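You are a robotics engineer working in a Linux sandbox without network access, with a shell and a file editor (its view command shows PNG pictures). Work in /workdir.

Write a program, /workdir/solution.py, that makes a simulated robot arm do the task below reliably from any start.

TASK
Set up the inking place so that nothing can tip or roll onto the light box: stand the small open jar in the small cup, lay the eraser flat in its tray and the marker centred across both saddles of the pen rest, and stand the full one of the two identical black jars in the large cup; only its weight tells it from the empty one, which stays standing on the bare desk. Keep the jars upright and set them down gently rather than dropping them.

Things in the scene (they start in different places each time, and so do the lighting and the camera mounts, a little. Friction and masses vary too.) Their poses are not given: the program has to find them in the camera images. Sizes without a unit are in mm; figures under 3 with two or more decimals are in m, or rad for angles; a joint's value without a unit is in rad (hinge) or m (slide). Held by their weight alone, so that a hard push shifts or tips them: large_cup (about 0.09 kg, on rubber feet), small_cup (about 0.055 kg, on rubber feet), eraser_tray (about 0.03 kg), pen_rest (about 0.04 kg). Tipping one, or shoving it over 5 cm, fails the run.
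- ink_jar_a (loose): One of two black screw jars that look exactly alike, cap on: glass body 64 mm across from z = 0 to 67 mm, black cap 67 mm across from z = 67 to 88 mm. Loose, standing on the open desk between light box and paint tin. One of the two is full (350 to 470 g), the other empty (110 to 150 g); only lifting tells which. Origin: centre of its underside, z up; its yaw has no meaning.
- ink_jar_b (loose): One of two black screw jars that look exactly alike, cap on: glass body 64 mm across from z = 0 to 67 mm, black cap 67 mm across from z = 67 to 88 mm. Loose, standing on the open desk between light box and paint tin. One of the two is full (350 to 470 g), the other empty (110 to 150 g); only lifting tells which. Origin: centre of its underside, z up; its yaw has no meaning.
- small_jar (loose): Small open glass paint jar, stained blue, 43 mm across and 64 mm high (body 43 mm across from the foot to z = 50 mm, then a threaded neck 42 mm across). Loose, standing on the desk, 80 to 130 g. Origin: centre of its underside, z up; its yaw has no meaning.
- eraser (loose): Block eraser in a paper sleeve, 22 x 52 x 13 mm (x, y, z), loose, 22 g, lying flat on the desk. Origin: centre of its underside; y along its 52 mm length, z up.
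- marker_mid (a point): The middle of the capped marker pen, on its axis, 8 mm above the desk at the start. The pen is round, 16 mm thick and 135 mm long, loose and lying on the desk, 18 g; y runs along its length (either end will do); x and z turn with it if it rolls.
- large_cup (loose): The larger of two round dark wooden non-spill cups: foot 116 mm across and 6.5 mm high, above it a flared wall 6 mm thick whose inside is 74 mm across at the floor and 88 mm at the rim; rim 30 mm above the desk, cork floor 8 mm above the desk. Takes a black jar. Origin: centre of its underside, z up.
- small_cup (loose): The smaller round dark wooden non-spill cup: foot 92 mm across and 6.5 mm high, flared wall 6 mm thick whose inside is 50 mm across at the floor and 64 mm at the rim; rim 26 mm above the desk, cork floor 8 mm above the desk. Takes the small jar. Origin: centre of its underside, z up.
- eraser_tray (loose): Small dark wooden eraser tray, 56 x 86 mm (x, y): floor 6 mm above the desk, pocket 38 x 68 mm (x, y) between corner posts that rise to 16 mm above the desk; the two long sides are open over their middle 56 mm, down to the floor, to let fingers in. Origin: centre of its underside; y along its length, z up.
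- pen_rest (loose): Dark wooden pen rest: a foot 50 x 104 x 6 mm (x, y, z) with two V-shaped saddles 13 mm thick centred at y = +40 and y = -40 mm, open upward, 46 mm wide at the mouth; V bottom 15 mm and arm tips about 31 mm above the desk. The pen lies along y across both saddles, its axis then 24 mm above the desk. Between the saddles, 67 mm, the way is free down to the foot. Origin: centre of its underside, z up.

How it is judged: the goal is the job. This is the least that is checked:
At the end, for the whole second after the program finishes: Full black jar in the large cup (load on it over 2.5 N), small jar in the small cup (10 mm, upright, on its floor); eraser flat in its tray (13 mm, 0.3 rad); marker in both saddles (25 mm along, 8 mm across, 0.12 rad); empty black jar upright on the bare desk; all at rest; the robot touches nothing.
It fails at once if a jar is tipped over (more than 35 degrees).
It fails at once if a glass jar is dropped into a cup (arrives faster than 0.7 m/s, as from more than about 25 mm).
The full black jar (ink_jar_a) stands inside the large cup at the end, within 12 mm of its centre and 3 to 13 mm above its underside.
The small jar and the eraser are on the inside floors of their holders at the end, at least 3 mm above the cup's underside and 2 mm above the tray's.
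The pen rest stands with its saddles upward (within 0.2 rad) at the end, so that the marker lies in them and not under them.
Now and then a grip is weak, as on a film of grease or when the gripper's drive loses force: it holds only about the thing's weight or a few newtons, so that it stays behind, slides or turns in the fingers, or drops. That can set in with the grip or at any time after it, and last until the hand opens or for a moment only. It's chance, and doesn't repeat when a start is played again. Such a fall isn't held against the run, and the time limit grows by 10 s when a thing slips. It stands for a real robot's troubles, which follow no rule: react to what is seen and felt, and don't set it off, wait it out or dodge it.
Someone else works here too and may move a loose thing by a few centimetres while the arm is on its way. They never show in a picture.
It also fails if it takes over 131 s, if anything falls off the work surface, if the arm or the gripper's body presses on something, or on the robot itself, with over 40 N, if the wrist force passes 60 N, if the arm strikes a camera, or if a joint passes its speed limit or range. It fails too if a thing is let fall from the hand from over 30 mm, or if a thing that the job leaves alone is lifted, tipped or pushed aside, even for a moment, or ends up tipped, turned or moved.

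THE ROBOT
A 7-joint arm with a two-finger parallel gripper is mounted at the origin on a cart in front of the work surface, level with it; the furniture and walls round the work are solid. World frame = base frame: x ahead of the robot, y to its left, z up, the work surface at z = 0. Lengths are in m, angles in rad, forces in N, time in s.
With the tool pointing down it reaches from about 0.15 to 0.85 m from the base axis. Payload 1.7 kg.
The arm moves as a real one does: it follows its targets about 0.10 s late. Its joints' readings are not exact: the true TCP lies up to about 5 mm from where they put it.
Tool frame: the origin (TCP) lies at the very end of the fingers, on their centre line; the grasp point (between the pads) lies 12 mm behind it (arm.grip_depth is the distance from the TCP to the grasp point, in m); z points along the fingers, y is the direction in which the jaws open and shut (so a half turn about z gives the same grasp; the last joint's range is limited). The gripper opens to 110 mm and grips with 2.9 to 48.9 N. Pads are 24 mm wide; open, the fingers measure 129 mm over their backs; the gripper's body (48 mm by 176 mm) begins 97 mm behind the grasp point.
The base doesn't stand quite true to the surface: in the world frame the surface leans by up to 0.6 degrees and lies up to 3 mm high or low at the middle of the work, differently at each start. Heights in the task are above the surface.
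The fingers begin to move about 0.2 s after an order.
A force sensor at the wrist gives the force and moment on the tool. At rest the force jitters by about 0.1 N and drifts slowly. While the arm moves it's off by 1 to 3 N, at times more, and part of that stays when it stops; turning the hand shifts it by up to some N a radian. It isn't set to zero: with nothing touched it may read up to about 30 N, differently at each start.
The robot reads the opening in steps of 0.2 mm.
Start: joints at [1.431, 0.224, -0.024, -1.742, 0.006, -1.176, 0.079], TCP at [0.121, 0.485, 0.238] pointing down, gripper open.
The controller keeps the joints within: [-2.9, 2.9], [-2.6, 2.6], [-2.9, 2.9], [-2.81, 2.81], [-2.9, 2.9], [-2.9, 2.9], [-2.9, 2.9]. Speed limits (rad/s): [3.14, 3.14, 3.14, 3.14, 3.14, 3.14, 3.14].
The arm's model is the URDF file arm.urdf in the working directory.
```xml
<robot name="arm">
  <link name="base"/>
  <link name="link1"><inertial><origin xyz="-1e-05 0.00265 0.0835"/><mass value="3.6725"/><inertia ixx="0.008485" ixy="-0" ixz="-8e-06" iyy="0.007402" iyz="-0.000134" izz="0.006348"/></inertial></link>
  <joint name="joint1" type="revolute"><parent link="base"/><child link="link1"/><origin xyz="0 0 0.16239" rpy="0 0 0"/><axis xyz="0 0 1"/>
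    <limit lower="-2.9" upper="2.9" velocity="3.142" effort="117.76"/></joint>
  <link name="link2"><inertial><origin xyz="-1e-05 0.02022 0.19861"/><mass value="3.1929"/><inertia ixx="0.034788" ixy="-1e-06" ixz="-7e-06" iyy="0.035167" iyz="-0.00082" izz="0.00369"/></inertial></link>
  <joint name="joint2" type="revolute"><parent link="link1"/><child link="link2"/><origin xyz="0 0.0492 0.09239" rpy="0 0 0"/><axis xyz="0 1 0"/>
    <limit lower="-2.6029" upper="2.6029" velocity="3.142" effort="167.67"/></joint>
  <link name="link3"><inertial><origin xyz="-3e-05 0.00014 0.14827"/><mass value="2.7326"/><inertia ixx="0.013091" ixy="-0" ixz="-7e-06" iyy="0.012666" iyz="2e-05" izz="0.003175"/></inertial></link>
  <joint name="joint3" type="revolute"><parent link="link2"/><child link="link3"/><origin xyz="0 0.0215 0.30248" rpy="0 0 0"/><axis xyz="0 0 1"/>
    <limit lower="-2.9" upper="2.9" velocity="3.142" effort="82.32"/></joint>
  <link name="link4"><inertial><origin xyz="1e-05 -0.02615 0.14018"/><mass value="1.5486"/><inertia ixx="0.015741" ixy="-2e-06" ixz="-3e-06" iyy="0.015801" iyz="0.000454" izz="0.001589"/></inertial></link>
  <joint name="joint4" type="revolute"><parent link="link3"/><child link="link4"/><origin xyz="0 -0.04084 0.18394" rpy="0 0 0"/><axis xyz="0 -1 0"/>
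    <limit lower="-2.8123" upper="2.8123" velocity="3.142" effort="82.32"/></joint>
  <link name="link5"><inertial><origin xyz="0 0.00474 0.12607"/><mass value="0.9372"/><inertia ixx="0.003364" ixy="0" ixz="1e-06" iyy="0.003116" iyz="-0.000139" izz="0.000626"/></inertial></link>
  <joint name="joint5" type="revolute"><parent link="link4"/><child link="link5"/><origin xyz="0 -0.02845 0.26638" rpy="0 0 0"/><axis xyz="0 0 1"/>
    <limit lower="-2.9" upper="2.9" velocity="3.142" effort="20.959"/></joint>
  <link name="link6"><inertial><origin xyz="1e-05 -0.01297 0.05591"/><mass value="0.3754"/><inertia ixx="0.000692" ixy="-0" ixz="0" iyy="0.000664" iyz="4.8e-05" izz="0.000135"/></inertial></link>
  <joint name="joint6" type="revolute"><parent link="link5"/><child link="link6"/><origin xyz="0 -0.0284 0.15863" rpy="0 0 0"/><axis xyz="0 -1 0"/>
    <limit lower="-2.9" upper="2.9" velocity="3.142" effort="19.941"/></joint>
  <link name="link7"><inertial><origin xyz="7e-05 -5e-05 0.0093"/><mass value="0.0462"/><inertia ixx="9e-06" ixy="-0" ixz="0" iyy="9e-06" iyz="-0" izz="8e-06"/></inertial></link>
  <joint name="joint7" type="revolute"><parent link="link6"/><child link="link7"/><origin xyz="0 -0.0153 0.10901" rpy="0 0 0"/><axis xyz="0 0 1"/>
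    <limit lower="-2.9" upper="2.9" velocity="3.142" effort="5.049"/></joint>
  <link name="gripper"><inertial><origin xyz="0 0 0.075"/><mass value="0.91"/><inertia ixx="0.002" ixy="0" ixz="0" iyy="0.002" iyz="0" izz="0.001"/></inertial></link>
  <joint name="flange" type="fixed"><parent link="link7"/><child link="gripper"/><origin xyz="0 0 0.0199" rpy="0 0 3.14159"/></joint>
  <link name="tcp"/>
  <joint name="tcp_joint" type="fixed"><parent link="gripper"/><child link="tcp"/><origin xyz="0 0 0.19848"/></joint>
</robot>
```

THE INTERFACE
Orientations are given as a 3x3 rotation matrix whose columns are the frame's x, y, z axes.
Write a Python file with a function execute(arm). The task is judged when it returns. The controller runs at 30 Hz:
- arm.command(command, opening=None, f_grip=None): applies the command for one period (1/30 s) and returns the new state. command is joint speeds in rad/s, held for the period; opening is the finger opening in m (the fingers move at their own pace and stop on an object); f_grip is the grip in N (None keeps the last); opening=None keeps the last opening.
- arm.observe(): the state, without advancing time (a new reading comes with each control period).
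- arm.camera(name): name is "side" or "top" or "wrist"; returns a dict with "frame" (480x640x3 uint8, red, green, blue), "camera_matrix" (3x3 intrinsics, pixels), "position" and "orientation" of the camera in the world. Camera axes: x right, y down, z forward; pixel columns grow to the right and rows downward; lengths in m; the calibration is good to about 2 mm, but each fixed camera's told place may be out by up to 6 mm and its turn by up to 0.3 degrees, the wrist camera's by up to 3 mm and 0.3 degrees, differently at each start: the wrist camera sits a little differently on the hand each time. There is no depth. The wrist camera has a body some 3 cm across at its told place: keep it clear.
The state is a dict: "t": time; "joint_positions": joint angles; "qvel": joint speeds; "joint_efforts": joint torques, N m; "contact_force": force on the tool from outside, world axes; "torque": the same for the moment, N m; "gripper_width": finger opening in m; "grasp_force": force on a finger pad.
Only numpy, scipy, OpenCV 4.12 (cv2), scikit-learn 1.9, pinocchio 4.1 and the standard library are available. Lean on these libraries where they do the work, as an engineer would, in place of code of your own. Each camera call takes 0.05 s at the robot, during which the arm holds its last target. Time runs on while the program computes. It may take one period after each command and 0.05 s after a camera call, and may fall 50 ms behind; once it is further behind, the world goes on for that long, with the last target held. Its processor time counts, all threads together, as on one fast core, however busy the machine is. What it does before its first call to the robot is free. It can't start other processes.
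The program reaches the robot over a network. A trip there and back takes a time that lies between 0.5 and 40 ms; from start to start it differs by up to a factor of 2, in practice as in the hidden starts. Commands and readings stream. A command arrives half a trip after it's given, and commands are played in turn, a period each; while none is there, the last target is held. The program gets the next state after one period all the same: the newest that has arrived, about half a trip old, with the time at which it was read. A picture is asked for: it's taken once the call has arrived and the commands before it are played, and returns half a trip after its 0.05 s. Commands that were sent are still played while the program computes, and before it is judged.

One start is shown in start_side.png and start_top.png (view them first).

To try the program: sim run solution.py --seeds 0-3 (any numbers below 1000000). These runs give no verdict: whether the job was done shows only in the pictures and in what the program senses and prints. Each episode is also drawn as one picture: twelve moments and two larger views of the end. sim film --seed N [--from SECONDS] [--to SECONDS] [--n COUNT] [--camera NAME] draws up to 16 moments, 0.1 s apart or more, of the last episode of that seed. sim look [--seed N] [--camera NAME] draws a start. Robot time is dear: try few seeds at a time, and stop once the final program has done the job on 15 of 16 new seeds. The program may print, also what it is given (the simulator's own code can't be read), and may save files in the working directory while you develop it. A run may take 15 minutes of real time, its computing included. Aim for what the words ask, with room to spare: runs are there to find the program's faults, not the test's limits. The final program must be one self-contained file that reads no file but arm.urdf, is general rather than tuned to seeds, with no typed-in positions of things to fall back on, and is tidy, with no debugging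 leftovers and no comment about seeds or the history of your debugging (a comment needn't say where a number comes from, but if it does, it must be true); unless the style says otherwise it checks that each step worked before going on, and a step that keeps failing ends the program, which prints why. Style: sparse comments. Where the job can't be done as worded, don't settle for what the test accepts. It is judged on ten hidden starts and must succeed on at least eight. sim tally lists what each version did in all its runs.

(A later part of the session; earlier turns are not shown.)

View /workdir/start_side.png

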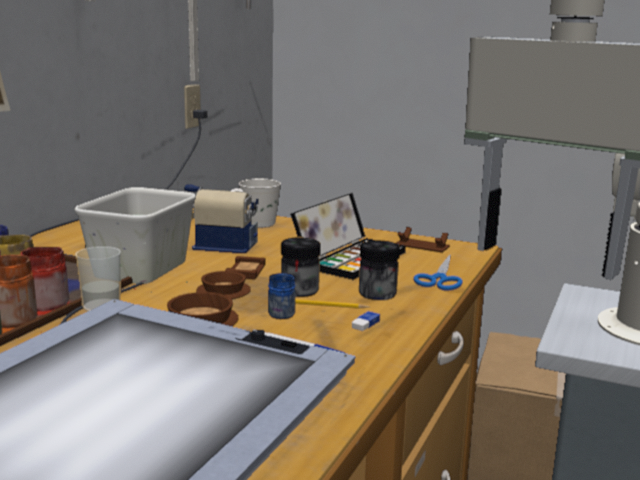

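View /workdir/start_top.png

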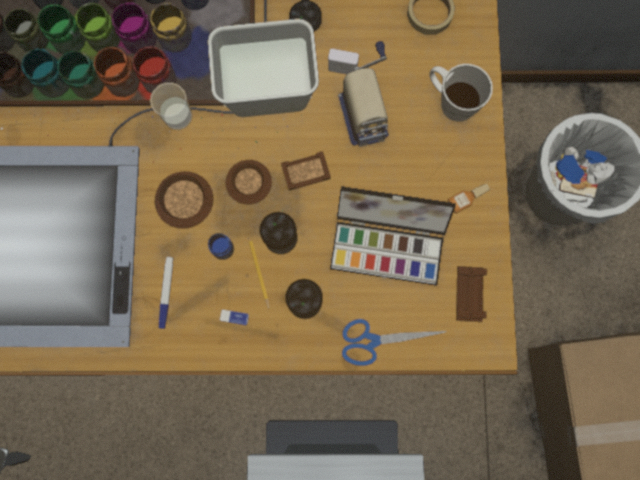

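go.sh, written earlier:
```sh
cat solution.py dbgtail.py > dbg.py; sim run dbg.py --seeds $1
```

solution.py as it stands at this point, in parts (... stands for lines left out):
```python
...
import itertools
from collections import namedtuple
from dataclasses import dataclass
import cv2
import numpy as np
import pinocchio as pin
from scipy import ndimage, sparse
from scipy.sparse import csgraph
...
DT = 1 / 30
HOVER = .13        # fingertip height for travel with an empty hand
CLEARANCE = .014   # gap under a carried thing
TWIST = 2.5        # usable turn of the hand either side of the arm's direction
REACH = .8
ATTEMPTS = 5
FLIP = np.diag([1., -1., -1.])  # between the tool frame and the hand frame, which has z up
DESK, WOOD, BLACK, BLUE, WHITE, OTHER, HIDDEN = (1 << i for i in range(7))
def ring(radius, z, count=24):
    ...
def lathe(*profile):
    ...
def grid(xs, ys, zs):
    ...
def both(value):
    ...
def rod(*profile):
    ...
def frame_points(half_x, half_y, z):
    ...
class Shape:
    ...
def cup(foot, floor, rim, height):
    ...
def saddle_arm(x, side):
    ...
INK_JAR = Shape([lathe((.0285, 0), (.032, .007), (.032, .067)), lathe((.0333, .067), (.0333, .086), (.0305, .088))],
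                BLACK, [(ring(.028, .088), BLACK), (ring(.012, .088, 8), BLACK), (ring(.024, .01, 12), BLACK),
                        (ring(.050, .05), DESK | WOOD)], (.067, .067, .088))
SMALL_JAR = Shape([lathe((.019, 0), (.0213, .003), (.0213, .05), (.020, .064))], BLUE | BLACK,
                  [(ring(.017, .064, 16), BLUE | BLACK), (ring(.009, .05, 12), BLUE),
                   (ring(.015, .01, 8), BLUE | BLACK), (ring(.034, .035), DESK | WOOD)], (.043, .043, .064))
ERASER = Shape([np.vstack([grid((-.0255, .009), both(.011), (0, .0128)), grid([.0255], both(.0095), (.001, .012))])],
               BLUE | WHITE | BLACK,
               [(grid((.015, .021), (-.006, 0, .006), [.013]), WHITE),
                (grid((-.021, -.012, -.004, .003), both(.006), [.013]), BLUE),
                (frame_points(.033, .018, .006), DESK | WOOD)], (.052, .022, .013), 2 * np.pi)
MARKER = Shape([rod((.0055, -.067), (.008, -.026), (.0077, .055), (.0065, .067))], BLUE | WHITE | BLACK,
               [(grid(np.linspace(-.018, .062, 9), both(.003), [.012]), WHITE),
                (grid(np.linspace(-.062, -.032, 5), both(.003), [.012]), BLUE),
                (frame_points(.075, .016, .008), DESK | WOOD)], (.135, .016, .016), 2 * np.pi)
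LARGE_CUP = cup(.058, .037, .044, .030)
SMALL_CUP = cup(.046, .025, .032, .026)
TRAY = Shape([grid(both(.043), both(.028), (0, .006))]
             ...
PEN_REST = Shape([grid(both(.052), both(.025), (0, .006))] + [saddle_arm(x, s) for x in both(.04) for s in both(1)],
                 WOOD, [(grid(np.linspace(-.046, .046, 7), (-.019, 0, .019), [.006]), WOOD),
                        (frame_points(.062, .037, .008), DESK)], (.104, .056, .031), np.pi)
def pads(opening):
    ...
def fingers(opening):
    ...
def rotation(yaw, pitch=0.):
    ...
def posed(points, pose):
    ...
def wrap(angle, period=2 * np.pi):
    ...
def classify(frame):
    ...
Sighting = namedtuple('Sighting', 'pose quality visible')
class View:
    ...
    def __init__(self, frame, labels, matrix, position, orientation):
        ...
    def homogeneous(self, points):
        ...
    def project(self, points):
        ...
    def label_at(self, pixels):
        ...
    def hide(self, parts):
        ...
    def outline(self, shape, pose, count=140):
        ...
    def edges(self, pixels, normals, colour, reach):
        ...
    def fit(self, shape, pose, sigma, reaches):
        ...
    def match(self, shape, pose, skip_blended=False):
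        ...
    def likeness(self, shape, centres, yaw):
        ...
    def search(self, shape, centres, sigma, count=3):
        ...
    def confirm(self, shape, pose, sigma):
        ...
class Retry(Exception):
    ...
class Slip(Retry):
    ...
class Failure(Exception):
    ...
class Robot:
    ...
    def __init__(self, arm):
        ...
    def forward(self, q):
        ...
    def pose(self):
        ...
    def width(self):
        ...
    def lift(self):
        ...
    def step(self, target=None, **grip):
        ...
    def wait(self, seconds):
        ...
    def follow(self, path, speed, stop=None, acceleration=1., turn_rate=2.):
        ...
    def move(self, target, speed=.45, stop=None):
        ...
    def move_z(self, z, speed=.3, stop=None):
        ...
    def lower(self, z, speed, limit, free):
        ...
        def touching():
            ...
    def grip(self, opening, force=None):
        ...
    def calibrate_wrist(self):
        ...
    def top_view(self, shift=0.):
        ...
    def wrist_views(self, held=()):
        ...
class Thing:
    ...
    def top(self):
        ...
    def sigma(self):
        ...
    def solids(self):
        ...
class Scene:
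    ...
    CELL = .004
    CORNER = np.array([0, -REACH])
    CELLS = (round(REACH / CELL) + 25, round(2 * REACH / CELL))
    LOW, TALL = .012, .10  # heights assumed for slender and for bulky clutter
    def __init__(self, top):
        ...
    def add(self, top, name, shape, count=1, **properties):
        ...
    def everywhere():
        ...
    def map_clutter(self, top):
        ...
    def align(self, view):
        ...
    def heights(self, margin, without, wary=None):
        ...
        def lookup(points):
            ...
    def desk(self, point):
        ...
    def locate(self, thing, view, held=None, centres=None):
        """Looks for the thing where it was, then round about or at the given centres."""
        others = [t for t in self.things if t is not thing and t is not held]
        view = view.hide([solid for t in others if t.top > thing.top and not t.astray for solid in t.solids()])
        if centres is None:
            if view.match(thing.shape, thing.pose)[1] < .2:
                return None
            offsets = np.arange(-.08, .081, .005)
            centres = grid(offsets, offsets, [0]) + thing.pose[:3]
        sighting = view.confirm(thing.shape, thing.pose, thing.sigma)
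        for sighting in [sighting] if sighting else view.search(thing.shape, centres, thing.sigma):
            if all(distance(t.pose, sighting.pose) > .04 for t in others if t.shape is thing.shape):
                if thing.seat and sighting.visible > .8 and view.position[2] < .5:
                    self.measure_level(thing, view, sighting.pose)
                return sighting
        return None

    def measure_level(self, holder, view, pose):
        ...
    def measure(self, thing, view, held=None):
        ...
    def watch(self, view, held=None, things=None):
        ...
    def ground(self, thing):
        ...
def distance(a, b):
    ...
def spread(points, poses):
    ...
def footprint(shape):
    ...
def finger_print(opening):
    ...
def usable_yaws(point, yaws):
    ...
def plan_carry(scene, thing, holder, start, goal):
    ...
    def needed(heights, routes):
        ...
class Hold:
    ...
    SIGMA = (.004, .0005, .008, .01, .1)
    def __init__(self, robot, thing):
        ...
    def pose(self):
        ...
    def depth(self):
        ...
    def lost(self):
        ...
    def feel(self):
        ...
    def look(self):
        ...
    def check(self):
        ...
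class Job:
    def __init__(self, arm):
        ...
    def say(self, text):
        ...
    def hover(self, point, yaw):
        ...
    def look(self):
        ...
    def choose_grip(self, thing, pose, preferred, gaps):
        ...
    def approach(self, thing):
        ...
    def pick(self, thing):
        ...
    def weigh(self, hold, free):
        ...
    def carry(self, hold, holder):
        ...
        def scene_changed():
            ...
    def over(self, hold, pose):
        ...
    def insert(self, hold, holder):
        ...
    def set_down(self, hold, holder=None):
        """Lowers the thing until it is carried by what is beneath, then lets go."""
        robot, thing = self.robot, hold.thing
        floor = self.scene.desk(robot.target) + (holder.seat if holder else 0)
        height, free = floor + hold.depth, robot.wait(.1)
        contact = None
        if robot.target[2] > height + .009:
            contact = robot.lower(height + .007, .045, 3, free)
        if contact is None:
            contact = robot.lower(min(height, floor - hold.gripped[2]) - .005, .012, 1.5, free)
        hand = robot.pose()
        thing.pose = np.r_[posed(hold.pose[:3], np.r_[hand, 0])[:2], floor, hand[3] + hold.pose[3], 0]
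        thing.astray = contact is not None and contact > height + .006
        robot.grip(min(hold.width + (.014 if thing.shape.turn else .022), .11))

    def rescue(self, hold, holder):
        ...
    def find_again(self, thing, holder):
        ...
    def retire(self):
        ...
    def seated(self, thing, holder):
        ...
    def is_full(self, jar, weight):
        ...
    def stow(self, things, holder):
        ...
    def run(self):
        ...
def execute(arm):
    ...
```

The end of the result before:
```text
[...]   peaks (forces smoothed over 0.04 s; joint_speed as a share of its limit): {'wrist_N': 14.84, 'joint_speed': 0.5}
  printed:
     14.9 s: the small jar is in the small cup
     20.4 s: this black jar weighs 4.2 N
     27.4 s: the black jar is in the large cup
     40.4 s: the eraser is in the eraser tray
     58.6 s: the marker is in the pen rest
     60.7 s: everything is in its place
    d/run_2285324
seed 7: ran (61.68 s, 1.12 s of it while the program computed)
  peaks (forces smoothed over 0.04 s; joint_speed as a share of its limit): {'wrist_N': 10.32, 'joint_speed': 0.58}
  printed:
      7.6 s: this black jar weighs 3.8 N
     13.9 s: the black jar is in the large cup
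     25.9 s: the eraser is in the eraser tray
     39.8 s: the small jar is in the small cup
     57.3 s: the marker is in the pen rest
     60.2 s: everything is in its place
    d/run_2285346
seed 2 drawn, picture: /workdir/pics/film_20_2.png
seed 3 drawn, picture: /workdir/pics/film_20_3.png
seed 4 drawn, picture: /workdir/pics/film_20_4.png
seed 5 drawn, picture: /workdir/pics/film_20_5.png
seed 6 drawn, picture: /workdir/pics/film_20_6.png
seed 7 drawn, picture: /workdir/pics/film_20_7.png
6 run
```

```bash
cd /workdir; tail -45 d/run_2283655.txt; echo; tail -42 d/run_2283608.txt; echo; grep -v 'loc\|level\|inhand' d/run_2284137.txt; grep 'loc #' d/run_2283655.txt | grep 'eraser' | tail -20
```

View /workdir/pics/film_20_5.png

```text
 64.49 inhand #84 [ 0.0001  0.      0.0005 -0.0004 -0.0095] False z0.048
 64.49   loc #84 pen rest [ 0.4467 -0.2618 -0.0016 -0.073   0.    ] q0.88 v0.49
 64.79 inhand #85 [ 0.0001  0.      0.0005 -0.0006 -0.0101] False z0.048
 64.79   loc #85 pen rest [ 0.4465 -0.2618 -0.003  -0.0702  0.    ] q0.88 v0.48
 64.79 measure #85 pen rest [ 0.4465 -0.2618 -0.003  -0.0702  0.    ] shift 0.0034
 65.26 inhand #86 [ 0.0001  0.      0.0005 -0.0006 -0.0092] False z0.048
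 65.26   loc #86 pen rest [ 0.4465 -0.2618 -0.0028 -0.0706  0.    ] q0.91 v0.48
 65.26 measure #86 pen rest [ 0.4465 -0.2618 -0.0028 -0.0706  0.    ] shift 0.0001
 66.33 lower to 0.0216 v0.045 contact None dF 0.1
 67.03 lower to 0.0096 v0.012 contact 0.01575742272562991 dF 5.9
 67.49 grip (0.029159,) 0.029014 [ 0.4461 -0.2621  0.0154 -0.065 ]
 68.62   loc #87 black jar none
 68.62   loc #87 black jar none
 68.62   loc #87 small jar none
 68.62   loc #87 large cup none
 68.62   loc #87 small cup none
 68.62   loc #87 pen rest [ 0.4468 -0.2615 -0.0025 -0.0712  0.    ] q0.93 v0.72
 68.62   loc #87 eraser tray none
 68.62   loc #87 eraser none
 68.62   loc #87 marker [ 0.4464 -0.2616  0.0132 -0.0682  0.    ] q0.97 v1.00
 68.62   loc #87 pen rest [ 0.4467 -0.2615 -0.0025 -0.0711  0.    ] q0.93 v0.72
 68.62 seated marker True [-0.0004 -0.0001  0.0157] 0.003
 68.62 SAY the marker is in the pen rest
 71.62   loc #88 small jar [0.6405 0.2796 0.0099 0.1631 0.    ] q0.88 v1.00
 71.62   loc #88 black jar [0.6586 0.0544 0.0118 0.6333 0.    ] q0.94 v1.00
 71.62   loc #88 eraser none
 74.19   loc #89 black jar none
 74.19   loc #89 black jar [0.6602 0.055  0.0118 0.6333 0.    ] q0.81 v1.00
 74.19   loc #89 small jar [0.6393 0.2781 0.0089 0.1631 0.    ] q0.88 v1.00
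 74.19   loc #89 large cup [ 0.6598  0.0525 -0.0008  0.      0.    ] q0.71 v0.71
 74.19   loc #89 small cup [ 0.6397  0.2794 -0.0013  0.      0.    ] q0.76 v0.78
 74.19   loc #89 pen rest none
 74.19   level eraser tray [0.6648 0.1582 0.0008 0.0012]
 74.19   loc #89 eraser tray [0.665  0.1582 0.0015 1.7734 0.    ] q0.71 v0.84
 74.19   loc #89 marker none
 74.19   loc #89 eraser none
 76.76   loc #90 black jar [ 0.5317  0.2114 -0.0004  0.3783  0.    ] q0.98 v1.00
 76.76   loc #90 black jar [0.6585 0.0544 0.0118 0.6333 0.    ] q0.95 v1.00
 76.76   loc #90 small jar [0.6405 0.2796 0.0099 0.1631 0.    ] q0.89 v1.00
 76.76   loc #90 large cup [ 0.6614  0.0548 -0.      0.      0.    ] q0.76 v0.57
 76.76   loc #90 small cup [ 0.6411  0.279  -0.0001  0.      0.    ] q0.81 v0.64
 76.76   loc #90 pen rest [ 0.4502 -0.2608 -0.0023 -0.0653  0.    ] q0.91 v0.66
 76.76   loc #90 eraser tray [0.6638 0.1606 0.0026 1.7658 0.    ] q0.80 v0.81
 76.76   loc #90 marker [ 0.4496 -0.2619  0.0134 -0.0641  0.    ] q0.98 v1.00
 76.76   loc #90 eraser none

 63.12 measure #80 pen rest [0.4688 0.3294 0.0019 0.0794 0.    ] shift 0.0008
 63.52 inhand #81 [-0.0004  0.0001 -0.002   0.0026  0.041 ] False z0.047
 63.52   loc #81 pen rest [0.4689 0.3294 0.0024 0.0797 0.    ] q0.91 v0.46
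 63.52 measure #81 pen rest [0.4689 0.3294 0.0024 0.0797 0.    ] shift 0.0001
 64.38 lower to 0.0293 v0.045 contact None dF -0.3
 65.22 lower to 0.0133 v0.012 contact 0.021338330473562345 dF 5.4
 65.68 grip (0.029159,) 0.029014 [0.4689 0.329  0.0208 0.0844]
 66.82   loc #82 black jar none
 66.82   loc #82 black jar none
 66.82   loc #82 small jar none
 66.82   loc #82 large cup none
 66.82   loc #82 small cup [0.6367 0.2749 0.0011 0.     0.    ] q0.76 v0.27
 66.82   loc #82 pen rest none
 66.82   loc #82 eraser tray none
 66.82   loc #82 eraser none
 66.82   loc #82 marker [0.469  0.3294 0.0179 0.0779 0.    ] q0.93 v0.29
 66.82   loc #82 pen rest [0.4691 0.3296 0.003  0.0757 0.    ] q0.93 v0.68
 66.82 seated marker True [-0.0002 -0.0002  0.015 ] 0.002
 66.82 SAY the marker is in the pen rest
 68.95   loc #83 small jar [0.6369 0.2761 0.0109 0.3856 0.    ] q0.85 v1.00
 68.95   loc #83 black jar [0.6754 0.1636 0.0131 0.4692 0.    ] q0.94 v1.00
 68.95   loc #83 eraser [0.6783 0.0378 0.0054 1.4357 0.    ] q0.94 v1.00
 68.95   loc #83 marker none
 70.95   loc #84 black jar none
 70.95   loc #84 black jar none
 70.95   loc #84 small jar [0.6362 0.2751 0.0104 0.3856 0.    ] q0.75 v0.87
 70.95   loc #84 large cup none
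 70.95   loc #84 small cup [0.6372 0.2745 0.0001 0.     0.    ] q0.74 v0.54
 70.95   level pen rest [0.4688 0.3306 0.0006 0.0012]
 70.95   loc #84 pen rest [0.4692 0.3297 0.0035 0.0764 0.    ] q0.63 v0.90
 70.95   loc #84 eraser tray none
 70.95   loc #84 eraser none
 70.95   loc #84 marker none
 72.95   loc #85 black jar [0.6754 0.1636 0.0131 0.4692 0.    ] q0.96 v1.00
 72.95   loc #85 black jar [0.5616 0.0874 0.0011 0.1547 0.    ] q0.96 v1.00
 72.95   loc #85 small jar [0.6369 0.2761 0.0109 0.3856 0.    ] q0.83 v1.00
 72.95   loc #85 large cup [0.677  0.1639 0.001  0.     0.    ] q0.74 v0.55
 72.95   loc #85 small cup [0.6364 0.2759 0.0011 0.     0.    ] q0.80 v0.66
 72.95   loc #85 pen rest [0.4689 0.328  0.0032 0.0796 0.    ] q0.63 v1.00
 72.95   loc #85 eraser tray [0.6773 0.0392 0.0013 1.4436 0.    ] q0.72 v0.90
 72.95   loc #85 eraser [0.6783 0.0377 0.0054 1.4357 0.    ] q0.96 v1.00
 72.95   loc #85 marker none

  0.00 mount [-0.0016 -0.001  -0.0004]
  3.31 align [-0.0041 -0.0043  0.    ]
  3.83 MOVED #3 large cup [0.6863 0.0458 0.     0.     0.    ] [ 0.7016  0.0351 -0.      0.      0.    ]
  3.83 measure #3 small jar [0.5489 0.0915 0.0012 0.     0.    ] shift 0.0019
  4.89 measure #4 small jar [0.5489 0.0915 0.0011 0.     0.    ] shift 0.0000
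  5.92 lower to 0.0271 v0.090 contact None dF 0.5
  6.25 measure #5 small jar [0.5486 0.0915 0.0003 0.     0.    ] shift 0.0003
  6.88 grip (0, 18) 0.041728 [0.5491 0.0914 0.0274 0.1662]
  6.88 hold small jar [-0.0007  0.0004 -0.0274 -0.0002  0.    ] [-0.0005  0.0004 -0.0265 -0.0004  0.0078]
  7.97 weight 1.37
 10.36 measure #14 small cup [0.6822 0.1666 0.0012 0.     0.    ] shift 0.0026
 10.79 measure #15 small cup [0.6822 0.1665 0.0016 0.     0.    ] shift 0.0001
 11.82 lower to 0.0428 v0.045 contact None dF 0.3
 12.55 lower to 0.0308 v0.012 contact 0.03702944647234313 dF 6.3
 13.08 grip (0.063728,) 0.06357 [0.6832 0.1662 0.0369 0.1663]
 14.15 seated small jar True [ 0.0007 -0.0004  0.0101] 0.166
 14.15 SAY the small jar is in the small cup
 15.54 measure #17 black jar [0.5223 0.2262 0.0036 0.     0.    ] shift 0.0011
 16.40 measure #18 black jar [0.5225 0.2263 0.0037 0.     0.    ] shift 0.0002
 17.52 lower to 0.0437 v0.090 contact None dF -0.1
 17.86 measure #19 black jar [0.5224 0.2263 0.0029 0.     0.    ] shift 0.0001
 18.48 grip (0, 30) 0.064874 [0.5227 0.2262 0.0441 0.4104]
 18.48 hold black jar [-0.0024  0.0001 -0.0438  0.0004  0.    ] [-0.0001  0.     -0.0415  0.0008 -0.0053]
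 19.57 weight 1.52
 19.57 SAY this black jar weighs 1.5 N
 20.13 lower to 0.0511 v0.045 contact None dF -0.1
 20.93 lower to 0.0391 v0.012 contact 0.04406883715082144 dF 9.9
 21.47 grip (0.086874,) 0.086716 [0.5228 0.2262 0.0439 0.41  ]
 23.63 measure #22 black jar [0.4341 0.0538 0.0018 0.     0.    ] shift 0.0008
 24.50 measure #23 black jar [0.4343 0.0538 0.0018 0.     0.    ] shift 0.0001
 25.63 lower to 0.0418 v0.090 contact None dF 0.4
 25.97 measure #24 black jar [0.4342 0.0538 0.001  0.     0.    ] shift 0.0001
 26.60 grip (0, 30) 0.065363 [0.4344 0.0539 0.0421 0.1234]
 26.60 hold black jar [-0.0009 -0.0001 -0.0421  0.      0.    ] [-0.0003 -0.0001 -0.0415 -0.     -0.0036]
 27.70 weight 4.18
 27.70 SAY this black jar weighs 4.2 N
 32.10 measure #39 large cup [0.701  0.0358 0.0004 0.     0.    ] shift 0.0009
 32.50 measure #40 large cup [0.701  0.0358 0.0005 0.     0.    ] shift 0.0000
 33.63 lower to 0.0573 v0.045 contact None dF 0.1
 34.33 lower to 0.0453 v0.012 contact 0.05176427522950988 dF 6.1
 34.87 grip (0.087363,) 0.087205 [0.7023 0.0359 0.0517 0.1229]
 35.87 seated black jar True [ 0.0008 -0.0001  0.011 ] 0.123
 35.87 SAY the black jar is in the large cup
 37.97 measure #42 eraser [0.4039 0.1924 0.     1.7252 0.    ] shift 0.0005
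 39.27 measure #43 eraser [ 0.404   0.1929 -0.0011  1.7257  0.    ] shift 0.0005
 40.20 lower to 0.0064 v0.040 contact None dF 0.1
 40.80 lower to -0.0076 v0.012 contact 0.001860255278931383 dF 16.6
 41.47 grip (0, 15) 0.020701 [ 0.404   0.1928  0.0044 -1.416 ]
 41.47 hold eraser [ 0.0006 -0.0002 -0.0026 -3.143   0.    ] [-0.0006 -0.     -0.0061 -3.1435 -0.0007]
 41.59 weigh EXC the grip on the eraser went weak
 41.59 SAY the grip on the eraser went weak
 42.54 lower to -0.0006 v0.012 contact 0.0018234198056776008 dF 16.6
 43.01 grip (0.034701,) 0.034393 [ 0.3993  0.1928  0.002  -1.415 ]
 44.21 seated eraser False [-0.1656  0.179   0.0009] 0.552
 44.63 measure #48 eraser [ 0.4053  0.1931  0.0009 -4.5595  0.    ] shift 0.0001
 45.83 measure #49 eraser [ 0.4054  0.1939 -0.0009 -4.5588  0.    ] shift 0.0008
 46.78 lower to 0.0078 v0.040 contact None dF -0.1
 47.48 lower to -0.0074 v0.012 contact 0.0019207772789580912 dF 16.2
 48.15 grip (0, 15) 0.020701 [ 0.4054  0.1938  0.0045 -1.4171]
 48.15 hold eraser [ 0.0005 -0.0003 -0.0026  3.1405  0.    ] [-0.0007 -0.0001 -0.0062  3.1406  0.0008]
 48.31 weigh EXC the grip on the eraser went weak
 48.31 SAY the grip on the eraser went weak
 49.34 lower to -0.0005 v0.012 contact 0.0018315473246699188 dF 16.5
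 49.81 grip (0.034701,) 0.034393 [ 0.4006  0.1935  0.002  -1.4172]
 51.01 seated eraser False [-0.1644  0.1782  0.001 ] 0.550
 51.44 measure #54 eraser [0.4065 0.194  0.0009 1.7214 0.    ] shift 0.0001
 52.64 measure #55 eraser [ 0.4067  0.1947 -0.001   1.7237  0.    ] shift 0.0007
 53.61 lower to 0.0079 v0.040 contact None dF -0.6
 54.31 lower to -0.0075 v0.012 contact 0.0019238979191303907 dF 15.6
 54.98 grip (0, 15) 0.020701 [ 0.4066  0.1946  0.0045 -1.4177]
 54.98 hold eraser [ 0.0006 -0.0002 -0.0026  3.1402  0.    ] [-0.0006 -0.     -0.0061  3.1402  0.0001]
 56.08 weight 0.33
 59.34 measure #66 eraser tray [0.6343 0.276  0.0023 1.1689 0.    ] shift 0.0003
 59.71 measure #67 eraser tray [0.6343 0.2759 0.0027 1.1667 0.    ] shift 0.0001
 60.58 lower to 0.0171 v0.045 contact None dF -0.1
 61.21 lower to 0.0048 v0.012 contact 0.01220508185625821 dF 6.7
 61.67 grip (0.034701,) 0.034556 [ 0.6348  0.2763  0.0119 -1.9735]
 62.84 seated eraser True [ 0.0006 -0.0003  0.0042] 0.001
 62.84 SAY the eraser is in the eraser tray
 64.91 measure #69 marker [0.4851 0.3252 0.0027 0.0346 0.    ] shift 0.0014
 66.17 measure #70 marker [0.4853 0.3253 0.0031 0.0353 0.    ] shift 0.0002
 67.14 lower to 0.0101 v0.040 contact None dF -0.0
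 67.91 lower to -0.0039 v0.012 contact 0.00353660000051384 dF 10.1
 68.54 grip (0, 15) 0.015159 [0.485  0.3249 0.0055 0.0357]
 68.54 hold marker [ 0.0004  0.0001 -0.002  -0.006   0.    ] [-0.      0.0004 -0.0046 -0.0041  0.0349]
 69.64 weight 0.27
 77.43 measure #94 pen rest [ 0.453  -0.265  -0.0019  0.0827  0.    ] shift 0.0018
 77.86 measure #95 pen rest [ 0.453  -0.2649 -0.0019  0.0815  0.    ] shift 0.0000
 78.89 lower to 0.0229 v0.045 contact None dF 0.4
 79.59 lower to 0.0109 v0.012 contact 0.017063159373781944 dF 8.1
 80.06 grip (0.029159,) 0.029014 [ 0.4527 -0.2652  0.0168  0.0886]
 81.19 seated marker True [-0.0003 -0.0001  0.016 ] 0.001
 81.19 SAY the marker is in the pen rest
 84.19 SAY everything is in its place
 42.62   loc #47 eraser tray [0.6644 0.1609 0.0003 1.7655 0.    ] q0.93 v0.81
 45.42   loc #54 eraser tray [ 0.6661  0.1577 -0.0013  1.7701  0.    ] q0.93 v0.85
 45.79   loc #55 eraser tray [ 0.6653  0.1571 -0.0003  1.7725  0.    ] q0.95 v0.78
 46.16   loc #56 eraser tray [0.6653 0.1573 0.0008 1.7734 0.    ] q0.91 v0.65
 46.66   loc #57 eraser tray [0.6654 0.1571 0.0002 1.7748 0.    ] q0.91 v0.59
 47.12   loc #58 eraser tray [0.6653 0.1574 0.0009 1.7728 0.    ] q0.90 v0.61
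 50.16   loc #59 eraser tray [0.665  0.1576 0.0023 1.7709 0.    ] q0.76 v0.79
 50.16   loc #59 eraser [0.6651 0.1561 0.005  1.7707 0.    ] q0.97 v1.00
 50.16   loc #59 eraser tray [0.665  0.1576 0.0023 1.7709 0.    ] q0.92 v0.79
 52.22   loc #60 eraser tray none
 52.22   loc #60 eraser none
 56.96   loc #64 eraser tray [0.6638 0.1606 0.0026 1.7659 0.    ] q0.80 v0.81
 56.96   loc #64 eraser none
 68.62   loc #87 eraser tray none
 68.62   loc #87 eraser none
 71.62   loc #88 eraser none
 74.19   loc #89 eraser tray [0.665  0.1582 0.0015 1.7734 0.    ] q0.71 v0.84
 74.19   loc #89 eraser none
 76.76   loc #90 eraser tray [0.6638 0.1606 0.0026 1.7658 0.    ] q0.80 v0.81
 76.76   loc #90 eraser none
```

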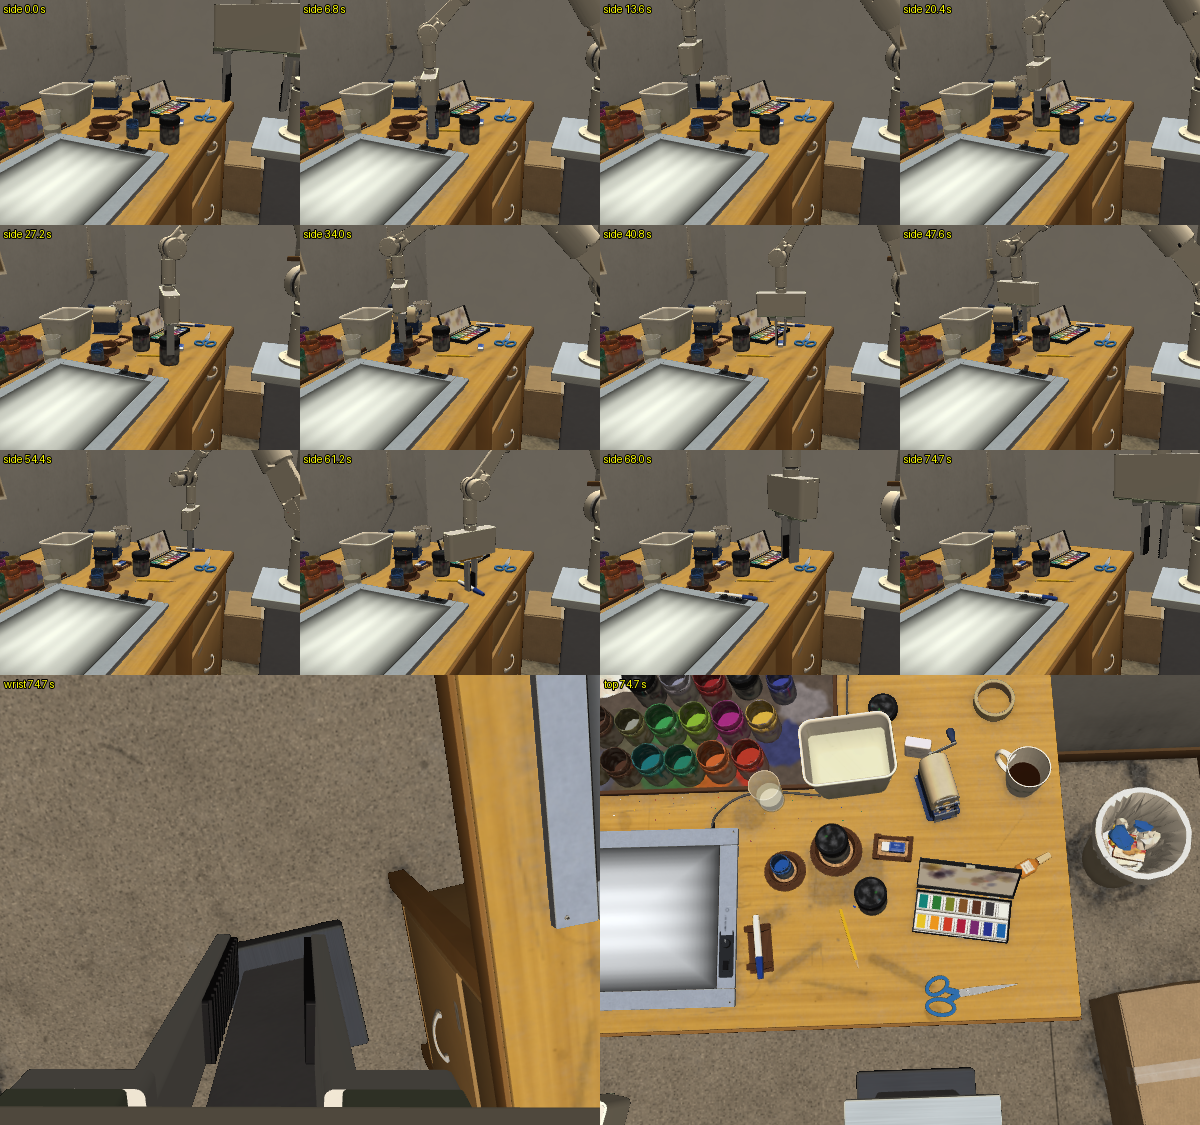

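```bash
cd /workdir; cat > tr.py <<'E'
import sys,pickle,numpy as np,pinocchio as pin
np.set_printoptions(precision=4,suppress=True,linewidth=200)
P,S=pickle.load(open(f'd/run_{sys.argv[1]}.pkl','rb'))
m=pin.buildModelFromUrdf('arm.urdf'); d=m.createData()
for s in [s for s in S if float(sys.argv[2])<s['t']<float(sys.argv[3])][::int(sys.argv[4]) if len(sys.argv)>4 else 1]:
    pin.framesForwardKinematics(m,d,s['joint_positions'])
    print('%.2f'%s['t'],d.oMf[m.getFrameId('tcp')].translation,s['contact_force'].round(1),'g%.1f w%.4f'%(s['grasp_force'],s['gripper_width']))
E
python tr.py 2284137 40.6 43.2; python tr.py 2284137 47.9 48.8;  python tr.py 2284137 54.7 55.5
```

```text
40.63 [0.4043 0.193  0.0032] [ -2.4  -3.9 -16.7] g0.0 w0.0440
40.67 [0.4043 0.193  0.0028] [ -2.4  -3.5 -16.3] g0.0 w0.0440
40.70 [0.4043 0.193  0.0024] [ -2.5  -3.5 -16.6] g0.0 w0.0440
40.73 [0.4043 0.193  0.002 ] [ -2.4  -3.6 -15.7] g0.3 w0.0440
40.77 [0.4043 0.193  0.0019] [-5.8 -4.2 -1.3] g7.6 w0.0440
40.80 [0.4043 0.193  0.0018] [-6.  -4.3 -0.1] g8.3 w0.0440
40.83 [0.4043 0.193  0.0018] [-6.2 -4.6 -0. ] g8.3 w0.0440
40.87 [0.4043 0.193  0.0019] [-5.6 -4.4 -2.2] g7.2 w0.0440
40.90 [0.4043 0.193  0.0019] [-4.9 -4.5 -7.4] g4.7 w0.0440
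40.93 [0.4043 0.193  0.002 ] [ -3.1  -3.9 -14. ] g1.4 w0.0440
40.97 [0.4042 0.193  0.0021] [ -2.2  -3.6 -17.1] g0.0 w0.0440
41.00 [0.404  0.1928 0.0024] [ -2.1  -3.5 -16.3] g0.0 w0.0440
41.03 [0.4037 0.1927 0.0028] [ -2.9  -4.  -16.6] g0.0 w0.0440
41.07 [0.4036 0.1926 0.0032] [ -2.4  -4.1 -16.9] g0.0 w0.0440
41.10 [0.4036 0.1926 0.0035] [ -2.7  -3.8 -16.7] g0.0 w0.0440
41.13 [0.4035 0.1926 0.0037] [ -2.4  -3.6 -16.4] g0.0 w0.0440
41.17 [0.4035 0.1925 0.0038] [ -2.6  -4.  -16.7] g0.0 w0.0440
41.20 [0.4035 0.1925 0.0039] [ -2.5  -3.9 -16.5] g0.0 w0.0440
41.23 [0.4035 0.1925 0.004 ] [ -2.5  -4.  -16.4] g0.0 w0.0429
41.27 [0.4035 0.1925 0.004 ] [ -2.3  -4.  -16.4] g0.0 w0.0396
41.30 [0.4035 0.1925 0.0041] [ -2.5  -4.  -16.6] g0.0 w0.0352
41.33 [0.4036 0.1926 0.0041] [ -2.3  -3.7 -16.6] g0.0 w0.0303
41.37 [0.4037 0.1927 0.0042] [ -2.6  -3.9 -16.6] g0.0 w0.0253
41.40 [0.4038 0.1927 0.0043] [ -2.9  -3.8 -16.6] g14.9 w0.0209
41.43 [0.4039 0.1928 0.0044] [ -2.2  -4.  -16.8] g15.0 w0.0207
41.47 [0.404  0.1928 0.0044] [ -2.4  -3.7 -17.2] g15.0 w0.0207
41.56 [0.4041 0.1929 0.0045] [ -2.3  -4.2 -16.9] g15.0 w0.0207
41.59 [0.4041 0.1929 0.0046] [ -2.3  -4.  -17.1] g5.3 w0.0209
41.62 [0.4041 0.1929 0.0047] [ -2.  -4. -17.] g3.8 w0.0209
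41.66 [0.4041 0.1929 0.0049] [ -2.5  -4.  -16.9] g3.5 w0.0209
41.69 [0.4041 0.1929 0.0051] [ -2.3  -4.  -17. ] g3.4 w0.0209
41.78 [0.4043 0.193  0.0054] [ -2.6  -3.8 -17. ] g3.4 w0.0209
41.82 [0.4043 0.193  0.0054] [ -2.6  -3.9 -17.2] g3.4 w0.0209
41.85 [0.4042 0.1931 0.0054] [ -2.5  -3.9 -17. ] g3.4 w0.0209
41.94 [0.4042 0.1931 0.0054] [ -2.6  -3.8 -17. ] g3.4 w0.0209
41.98 [0.4042 0.1931 0.0054] [ -2.6  -3.9 -16.9] g3.4 w0.0209
42.01 [0.4042 0.1931 0.0054] [ -2.6  -3.9 -16.9] g3.4 w0.0209
42.04 [0.4042 0.1931 0.0054] [ -2.5  -3.8 -16.8] g3.4 w0.0209
42.08 [0.4042 0.1931 0.0054] [ -2.6  -3.7 -17. ] g3.4 w0.0209
42.11 [0.4042 0.1931 0.0054] [ -2.6  -3.8 -17. ] g3.4 w0.0209
42.14 [0.4042 0.1931 0.0054] [ -2.7  -3.9 -16.9] g3.4 w0.0209
42.17 [0.4042 0.1931 0.0054] [ -2.5  -3.8 -16.8] g3.4 w0.0209
42.21 [0.4043 0.1932 0.0053] [ -2.2  -4.  -16.9] g3.4 w0.0209
42.24 [0.4045 0.1933 0.0051] [ -2.3  -4.1 -16.9] g3.4 w0.0209
42.27 [0.4047 0.1934 0.0047] [ -2.3  -4.2 -16.4] g3.4 w0.0209
42.31 [0.4048 0.1935 0.0044] [ -2.5  -3.8 -15.9] g3.4 w0.0210
42.34 [0.4048 0.1935 0.0039] [ -2.8  -4.  -15.8] g3.4 w0.0210
42.38 [0.4049 0.1935 0.0035] [ -2.4  -4.3 -16.1] g3.4 w0.0210
42.41 [0.4049 0.1936 0.0031] [ -2.6  -4.3 -16. ] g3.4 w0.0210
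42.44 [0.405  0.1936 0.0026] [ -2.8  -3.9 -16. ] g3.4 w0.0210
42.48 [0.405  0.1936 0.0022] [ -2.8  -4.1 -16.5] g3.4 w0.0210
42.51 [0.4051 0.1937 0.0018] [-3.1 -4.3 -5.7] g8.4 w0.0210
42.54 [0.4055 0.1938 0.0018] [-2.5 -4.1 -0.3] g9.0 w0.0210
42.58 [0.4056 0.1939 0.0018] [-2.4 -3.9 -2.3] g7.4 w0.0210
42.61 [0.4056 0.1939 0.0018] [-2.2 -4.3 -7.2] g4.8 w0.0210
42.64 [0.4056 0.1939 0.0018] [-2.2 -4.  -9.1] g3.8 w0.0210
42.67 [0.4056 0.1939 0.0018] [-2.2 -4.1 -9. ] g3.8 w0.0210
42.71 [0.4056 0.1939 0.0018] [-2.2 -4.1 -9. ] g3.8 w0.0210
42.74 [0.4056 0.1939 0.0018] [-2.2 -3.8 -9.1] g3.7 w0.0210
42.77 [0.4052 0.1938 0.0018] [-8.8 -2.4 -3.5] g6.7 w0.0220
42.81 [0.4037 0.1935 0.0018] [-15.1  -1.    5.7] g11.3 w0.0253
42.84 [0.4017 0.1932 0.0019] [-20.1  -1.6  13.4] g14.9 w0.0295
42.88 [0.4004 0.193  0.0019] [-20.1  -2.8  12.9] g14.7 w0.0319
42.91 [0.3998 0.1929 0.002 ] [-20.9  -2.5  13.4] g14.8 w0.0333
42.94 [0.3995 0.1928 0.002 ] [-21.   -2.8  12.9] g14.8 w0.0339
42.98 [0.3994 0.1928 0.002 ] [-21.4  -2.6  12.8] g14.7 w0.0342
43.01 [0.3993 0.1928 0.002 ] [-21.5  -2.7  12.9] g14.7 w0.0344
43.04 [0.3992 0.1928 0.002 ] [-21.7  -2.7  13. ] g14.7 w0.0344
43.08 [0.3992 0.1928 0.002 ] [-21.7  -2.6  12.6] g14.6 w0.0344
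43.11 [0.3992 0.1928 0.002 ] [-21.4  -2.6  11. ] g13.8 w0.0344
43.14 [0.3992 0.1928 0.002 ] [-19.9  -2.4   6.4] g11.5 w0.0346
43.17 [0.3994 0.1928 0.0021] [-12.5  -3.7  -6.9] g4.7 w0.0346
47.92 [0.4049 0.1935 0.004 ] [ -2.4  -3.5 -16.5] g0.0 w0.0429
47.95 [0.4049 0.1935 0.0041] [ -2.5  -3.7 -16.8] g0.0 w0.0396
47.98 [0.4049 0.1935 0.0041] [ -2.5  -3.8 -16.8] g0.0 w0.0352
48.02 [0.405  0.1935 0.0042] [ -2.2  -4.  -16.6] g0.0 w0.0303
48.05 [0.4051 0.1936 0.0043] [ -2.2  -3.6 -16.5] g0.0 w0.0253
48.08 [0.4053 0.1937 0.0044] [ -2.5  -3.9 -16.7] g14.9 w0.0209
48.12 [0.4053 0.1937 0.0044] [ -2.1  -3.9 -16.7] g15.0 w0.0207
48.15 [0.4054 0.1938 0.0045] [ -2.1  -4.1 -16.8] g15.0 w0.0207
48.24 [0.4055 0.1938 0.0046] [ -2.3  -3.8 -17. ] g15.0 w0.0207
48.27 [0.4055 0.1938 0.0046] [ -2.5  -3.8 -16.8] g11.0 w0.0209
48.31 [0.4055 0.1938 0.0048] [ -2.3  -3.6 -17.1] g8.8 w0.0209
48.34 [0.4054 0.1938 0.005 ] [ -2.2  -3.6 -17. ] g8.3 w0.0209
48.38 [0.4054 0.1938 0.0055] [ -2.4  -3.6 -16.6] g8.2 w0.0209
48.41 [0.4055 0.1938 0.0059] [ -1.9  -3.7 -16.5] g8.2 w0.0209
48.51 [0.4058 0.194  0.0065] [ -2.3  -3.9 -16.6] g8.2 w0.0209
48.54 [0.4058 0.194  0.0065] [ -2.3  -3.9 -16.9] g8.2 w0.0209
48.58 [0.4057 0.194  0.0065] [ -2.3  -3.9 -16.7] g8.2 w0.0209
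48.67 [0.4057 0.194  0.0065] [ -2.2  -3.8 -16.9] g8.2 w0.0209
48.71 [0.4057 0.194  0.0065] [ -2.3  -3.9 -16.7] g8.2 w0.0209
48.74 [0.4057 0.194  0.0065] [ -2.5  -3.8 -17. ] g8.2 w0.0209
48.77 [0.4057 0.194  0.0065] [ -2.3  -3.7 -16.8] g8.2 w0.0209
54.71 [0.4062 0.1943 0.004 ] [ -2.4  -3.7 -16.5] g0.0 w0.0440
54.74 [0.4061 0.1943 0.004 ] [ -2.4  -3.6 -16.7] g0.0 w0.0429
54.77 [0.4061 0.1943 0.0041] [ -2.6  -3.8 -16.8] g0.0 w0.0396
54.81 [0.4062 0.1943 0.0042] [ -2.6  -3.7 -16.7] g0.0 w0.0352
54.84 [0.4062 0.1944 0.0042] [ -2.6  -4.  -16.4] g0.0 w0.0303
54.88 [0.4064 0.1944 0.0043] [ -2.6  -3.7 -16.5] g0.0 w0.0253
54.91 [0.4065 0.1945 0.0044] [ -3.   -3.9 -16.9] g14.9 w0.0209
54.94 [0.4065 0.1946 0.0045] [ -2.4  -4.  -16.8] g15.0 w0.0207
54.98 [0.4066 0.1946 0.0045] [ -2.5  -4.  -16.9] g15.0 w0.0207
55.08 [0.4067 0.1947 0.0046] [ -2.6  -3.9 -16.9] g15.0 w0.0207
55.11 [0.4067 0.1947 0.0046] [ -2.5  -4.  -17. ] g15.0 w0.0207
55.14 [0.4067 0.1947 0.0048] [ -2.8  -4.1 -16.8] g15.0 w0.0207
55.17 [0.4066 0.1946 0.0051] [ -2.7  -4.1 -17.1] g15.0 w0.0207
55.21 [0.4066 0.1946 0.0056] [ -2.9  -4.1 -17.2] g15.0 w0.0207
55.24 [0.4065 0.1946 0.0064] [ -2.8  -4.1 -17. ] g15.0 w0.0207
55.27 [0.4066 0.1946 0.0074] [ -2.6  -3.8 -16.8] g15.0 w0.0207
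55.31 [0.4067 0.1947 0.0086] [ -2.9  -3.7 -16.4] g15.0 w0.0207
55.34 [0.4068 0.1947 0.0097] [ -2.4  -4.5 -16.5] g15.0 w0.0207
55.38 [0.4069 0.1948 0.0109] [ -2.2  -4.4 -17.4] g15.0 w0.0207
55.41 [0.4069 0.1948 0.012 ] [ -1.9  -3.6 -17.4] g15.0 w0.0207
55.44 [0.4069 0.1948 0.0131] [ -2.1  -3.1 -17.7] g15.0 w0.0207
55.48 [0.4069 0.1948 0.0142] [ -2.   -3.5 -16.9] g15.0 w0.0207
```

```bash
cd /workdir; python - <<'E'
s=open('solution.py').read()
def rep(a,b):
    global s
    assert s.count(a)==1,(s.count(a),a)
    s=s.replace(a,b)
rep('''        view = view.hide([solid for t in others if t.top > thing.top and not t.astray for solid in t.solids()])
''','''        covers = [t for t in others if not t.seat and not t.astray and (thing.seat or t.top > thing.top + .02)]
        view = view.hide([solid for t in covers for solid in t.solids()])
''')
rep('''        robot.grip(min(hold.width + (.014''','''        if thing.shape.turn and contact is not None:  # fingertips pressed on the floor would jam as they open
            robot.move_z(contact + .0008)
        robot.grip(min(hold.width + (.014''')
open('solution.py','w').write(s)
E
sh go.sh 8-15
```

```text
seed 8: ran (61.77 s, 1.18 s of it while the program computed)
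  peaks (forces smoothed over 0.04 s; joint_speed as a share of its limit): {'wrist_N': 16.12, 'joint_speed': 0.52}; upsets: ['large_cup was moved 16 mm at 3.2 s']
  printed:
       [moved large cup 0.013 at 3.9]
     14.4 s: the small jar is in the small cup
     27.7 s: the eraser is in the eraser tray
     33.3 s: this black jar weighs 4.7 N
     40.6 s: the black jar is in the large cup
     58.2 s: the marker is in the pen rest
     60.3 s: everything is in its place
    d/run_2288628
seed 9: ran (77.13 s, 1.39 s of it while the program computed)
  peaks (forces smoothed over 0.04 s; joint_speed as a share of its limit): {'wrist_N': 12.41, 'joint_speed': 0.62}; upsets: ['large_cup was moved 22 mm at 25.0 s']
  printed:
      8.6 s: the grip on the eraser went weak
     22.8 s: the eraser is in the eraser tray
       [moved large cup 0.022 at 28.6]
     34.8 s: the small jar is in the small cup
     40.4 s: this black jar weighs 1.4 N
     48.2 s: this black jar weighs 4.1 N
     55.7 s: the black jar is in the large cup
     73.5 s: the marker is in the pen rest
     75.6 s: everything is in its place
    d/run_2289025
seed 10: ran (79.33 s, 1.18 s of it while the program computed)
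  peaks (forces smoothed over 0.04 s; joint_speed as a share of its limit): {'wrist_N': 10.41, 'joint_speed': 0.56}
  printed:
      7.6 s: this black jar weighs 1.6 N
     15.8 s: this black jar weighs 4.5 N
     23.9 s: the black jar is in the large cup
     31.6 s: the grip on the eraser went weak
     35.5 s: the eraser is in the eraser tray
     40.9 s: the grip on the small jar went weak
     57.0 s: the small jar is in the small cup
     74.8 s: the marker is in the pen rest
     77.8 s: everything is in its place
    d/run_2288908
seed 11: ran (62.78 s, 1.15 s of it while the program computed)
  peaks (forces smoothed over 0.04 s; joint_speed as a share of its limit): {'wrist_N': 11.05, 'joint_speed': 0.61}
  printed:
      7.7 s: this black jar weighs 3.7 N
     13.8 s: the black jar is in the large cup
     26.5 s: the eraser is in the eraser tray
     39.7 s: the small jar is in the small cup
     58.3 s: the marker is in the pen rest
     61.3 s: everything is in its place
    d/run_2288631
seed 12: ran (69.53 s, 1.38 s of it while the program computed)
  peaks (forces smoothed over 0.04 s; joint_speed as a share of its limit): {'wrist_N': 15.39, 'joint_speed': 0.51}
  printed:
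     14.1 s: the small jar is in the small cup
     19.8 s: this black jar weighs 4.3 N
     26.0 s: the black jar is in the large cup
     31.9 s: the grip on the eraser went weak
     47.4 s: the eraser is in the eraser tray
     65.9 s: the marker is in the pen rest
     68.0 s: everything is in its place
    d/run_2290330
seed 13: ran (71.41 s, 1.32 s of it while the program computed)
  peaks (forces smoothed over 0.04 s; joint_speed as a share of its limit): {'wrist_N': 12.79, 'joint_speed': 0.61}; upsets: ['large_cup was moved 32 mm at 2.7 s']
  printed:
       [moved large cup 0.033 at 5.1]
      8.7 s: the grip on the eraser went weak
     23.1 s: the eraser is in the eraser tray
     36.3 s: the small jar is in the small cup
     42.3 s: this black jar weighs 4.3 N
     49.8 s: the black jar is in the large cup
     67.8 s: the marker is in the pen rest
     69.9 s: everything is in its place
    d/run_2290482
seed 14: ran (41.42 s, 0.94 s of it while the program computed)
  peaks (forces smoothed over 0.04 s; joint_speed as a share of its limit): {'wrist_N': 10.91, 'joint_speed': 0.61}
  printed:
     11.8 s: the eraser tray is not in sight
     15.4 s: the eraser is in the eraser tray
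     17.1 s: the black jar is not in sight
     21.8 s: the black jar is not in sight
     27.5 s: the black jar is not in sight
     32.7 s: the black jar is not in sight
     37.4 s: the black jar is not in sight
    stopped: could not get the black jar into the large cup
    d/run_2289742
seed 15: ran (70.14 s, 1.3 s of it while the program computed)
  peaks (forces smoothed over 0.04 s; joint_speed as a share of its limit): {'wrist_N': 11.97, 'joint_speed': 0.5}
  printed:
     13.7 s: the small jar is in the small cup
     26.3 s: the eraser is in the eraser tray
     32.5 s: this black jar weighs 1.4 N
     40.7 s: this black jar weighs 4.5 N
     47.9 s: the black jar is in the large cup
     65.6 s: the marker is in the pen rest
     68.7 s: everything is in its place
    d/run_2290820
seed 8 drawn, picture: /workdir/pics/film_28_8.png
seed 9 drawn, picture: /workdir/pics/film_28_9.png
seed 10 drawn, picture: /workdir/pics/film_28_10.png
seed 11 drawn, picture: /workdir/pics/film_28_11.png
seed 12 drawn, picture: /workdir/pics/film_28_12.png
seed 13 drawn, picture: /workdir/pics/film_28_13.png
seed 14 drawn, picture: /workdir/pics/film_28_14.png
seed 15 drawn, picture: /workdir/pics/film_28_15.png
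8 run
```

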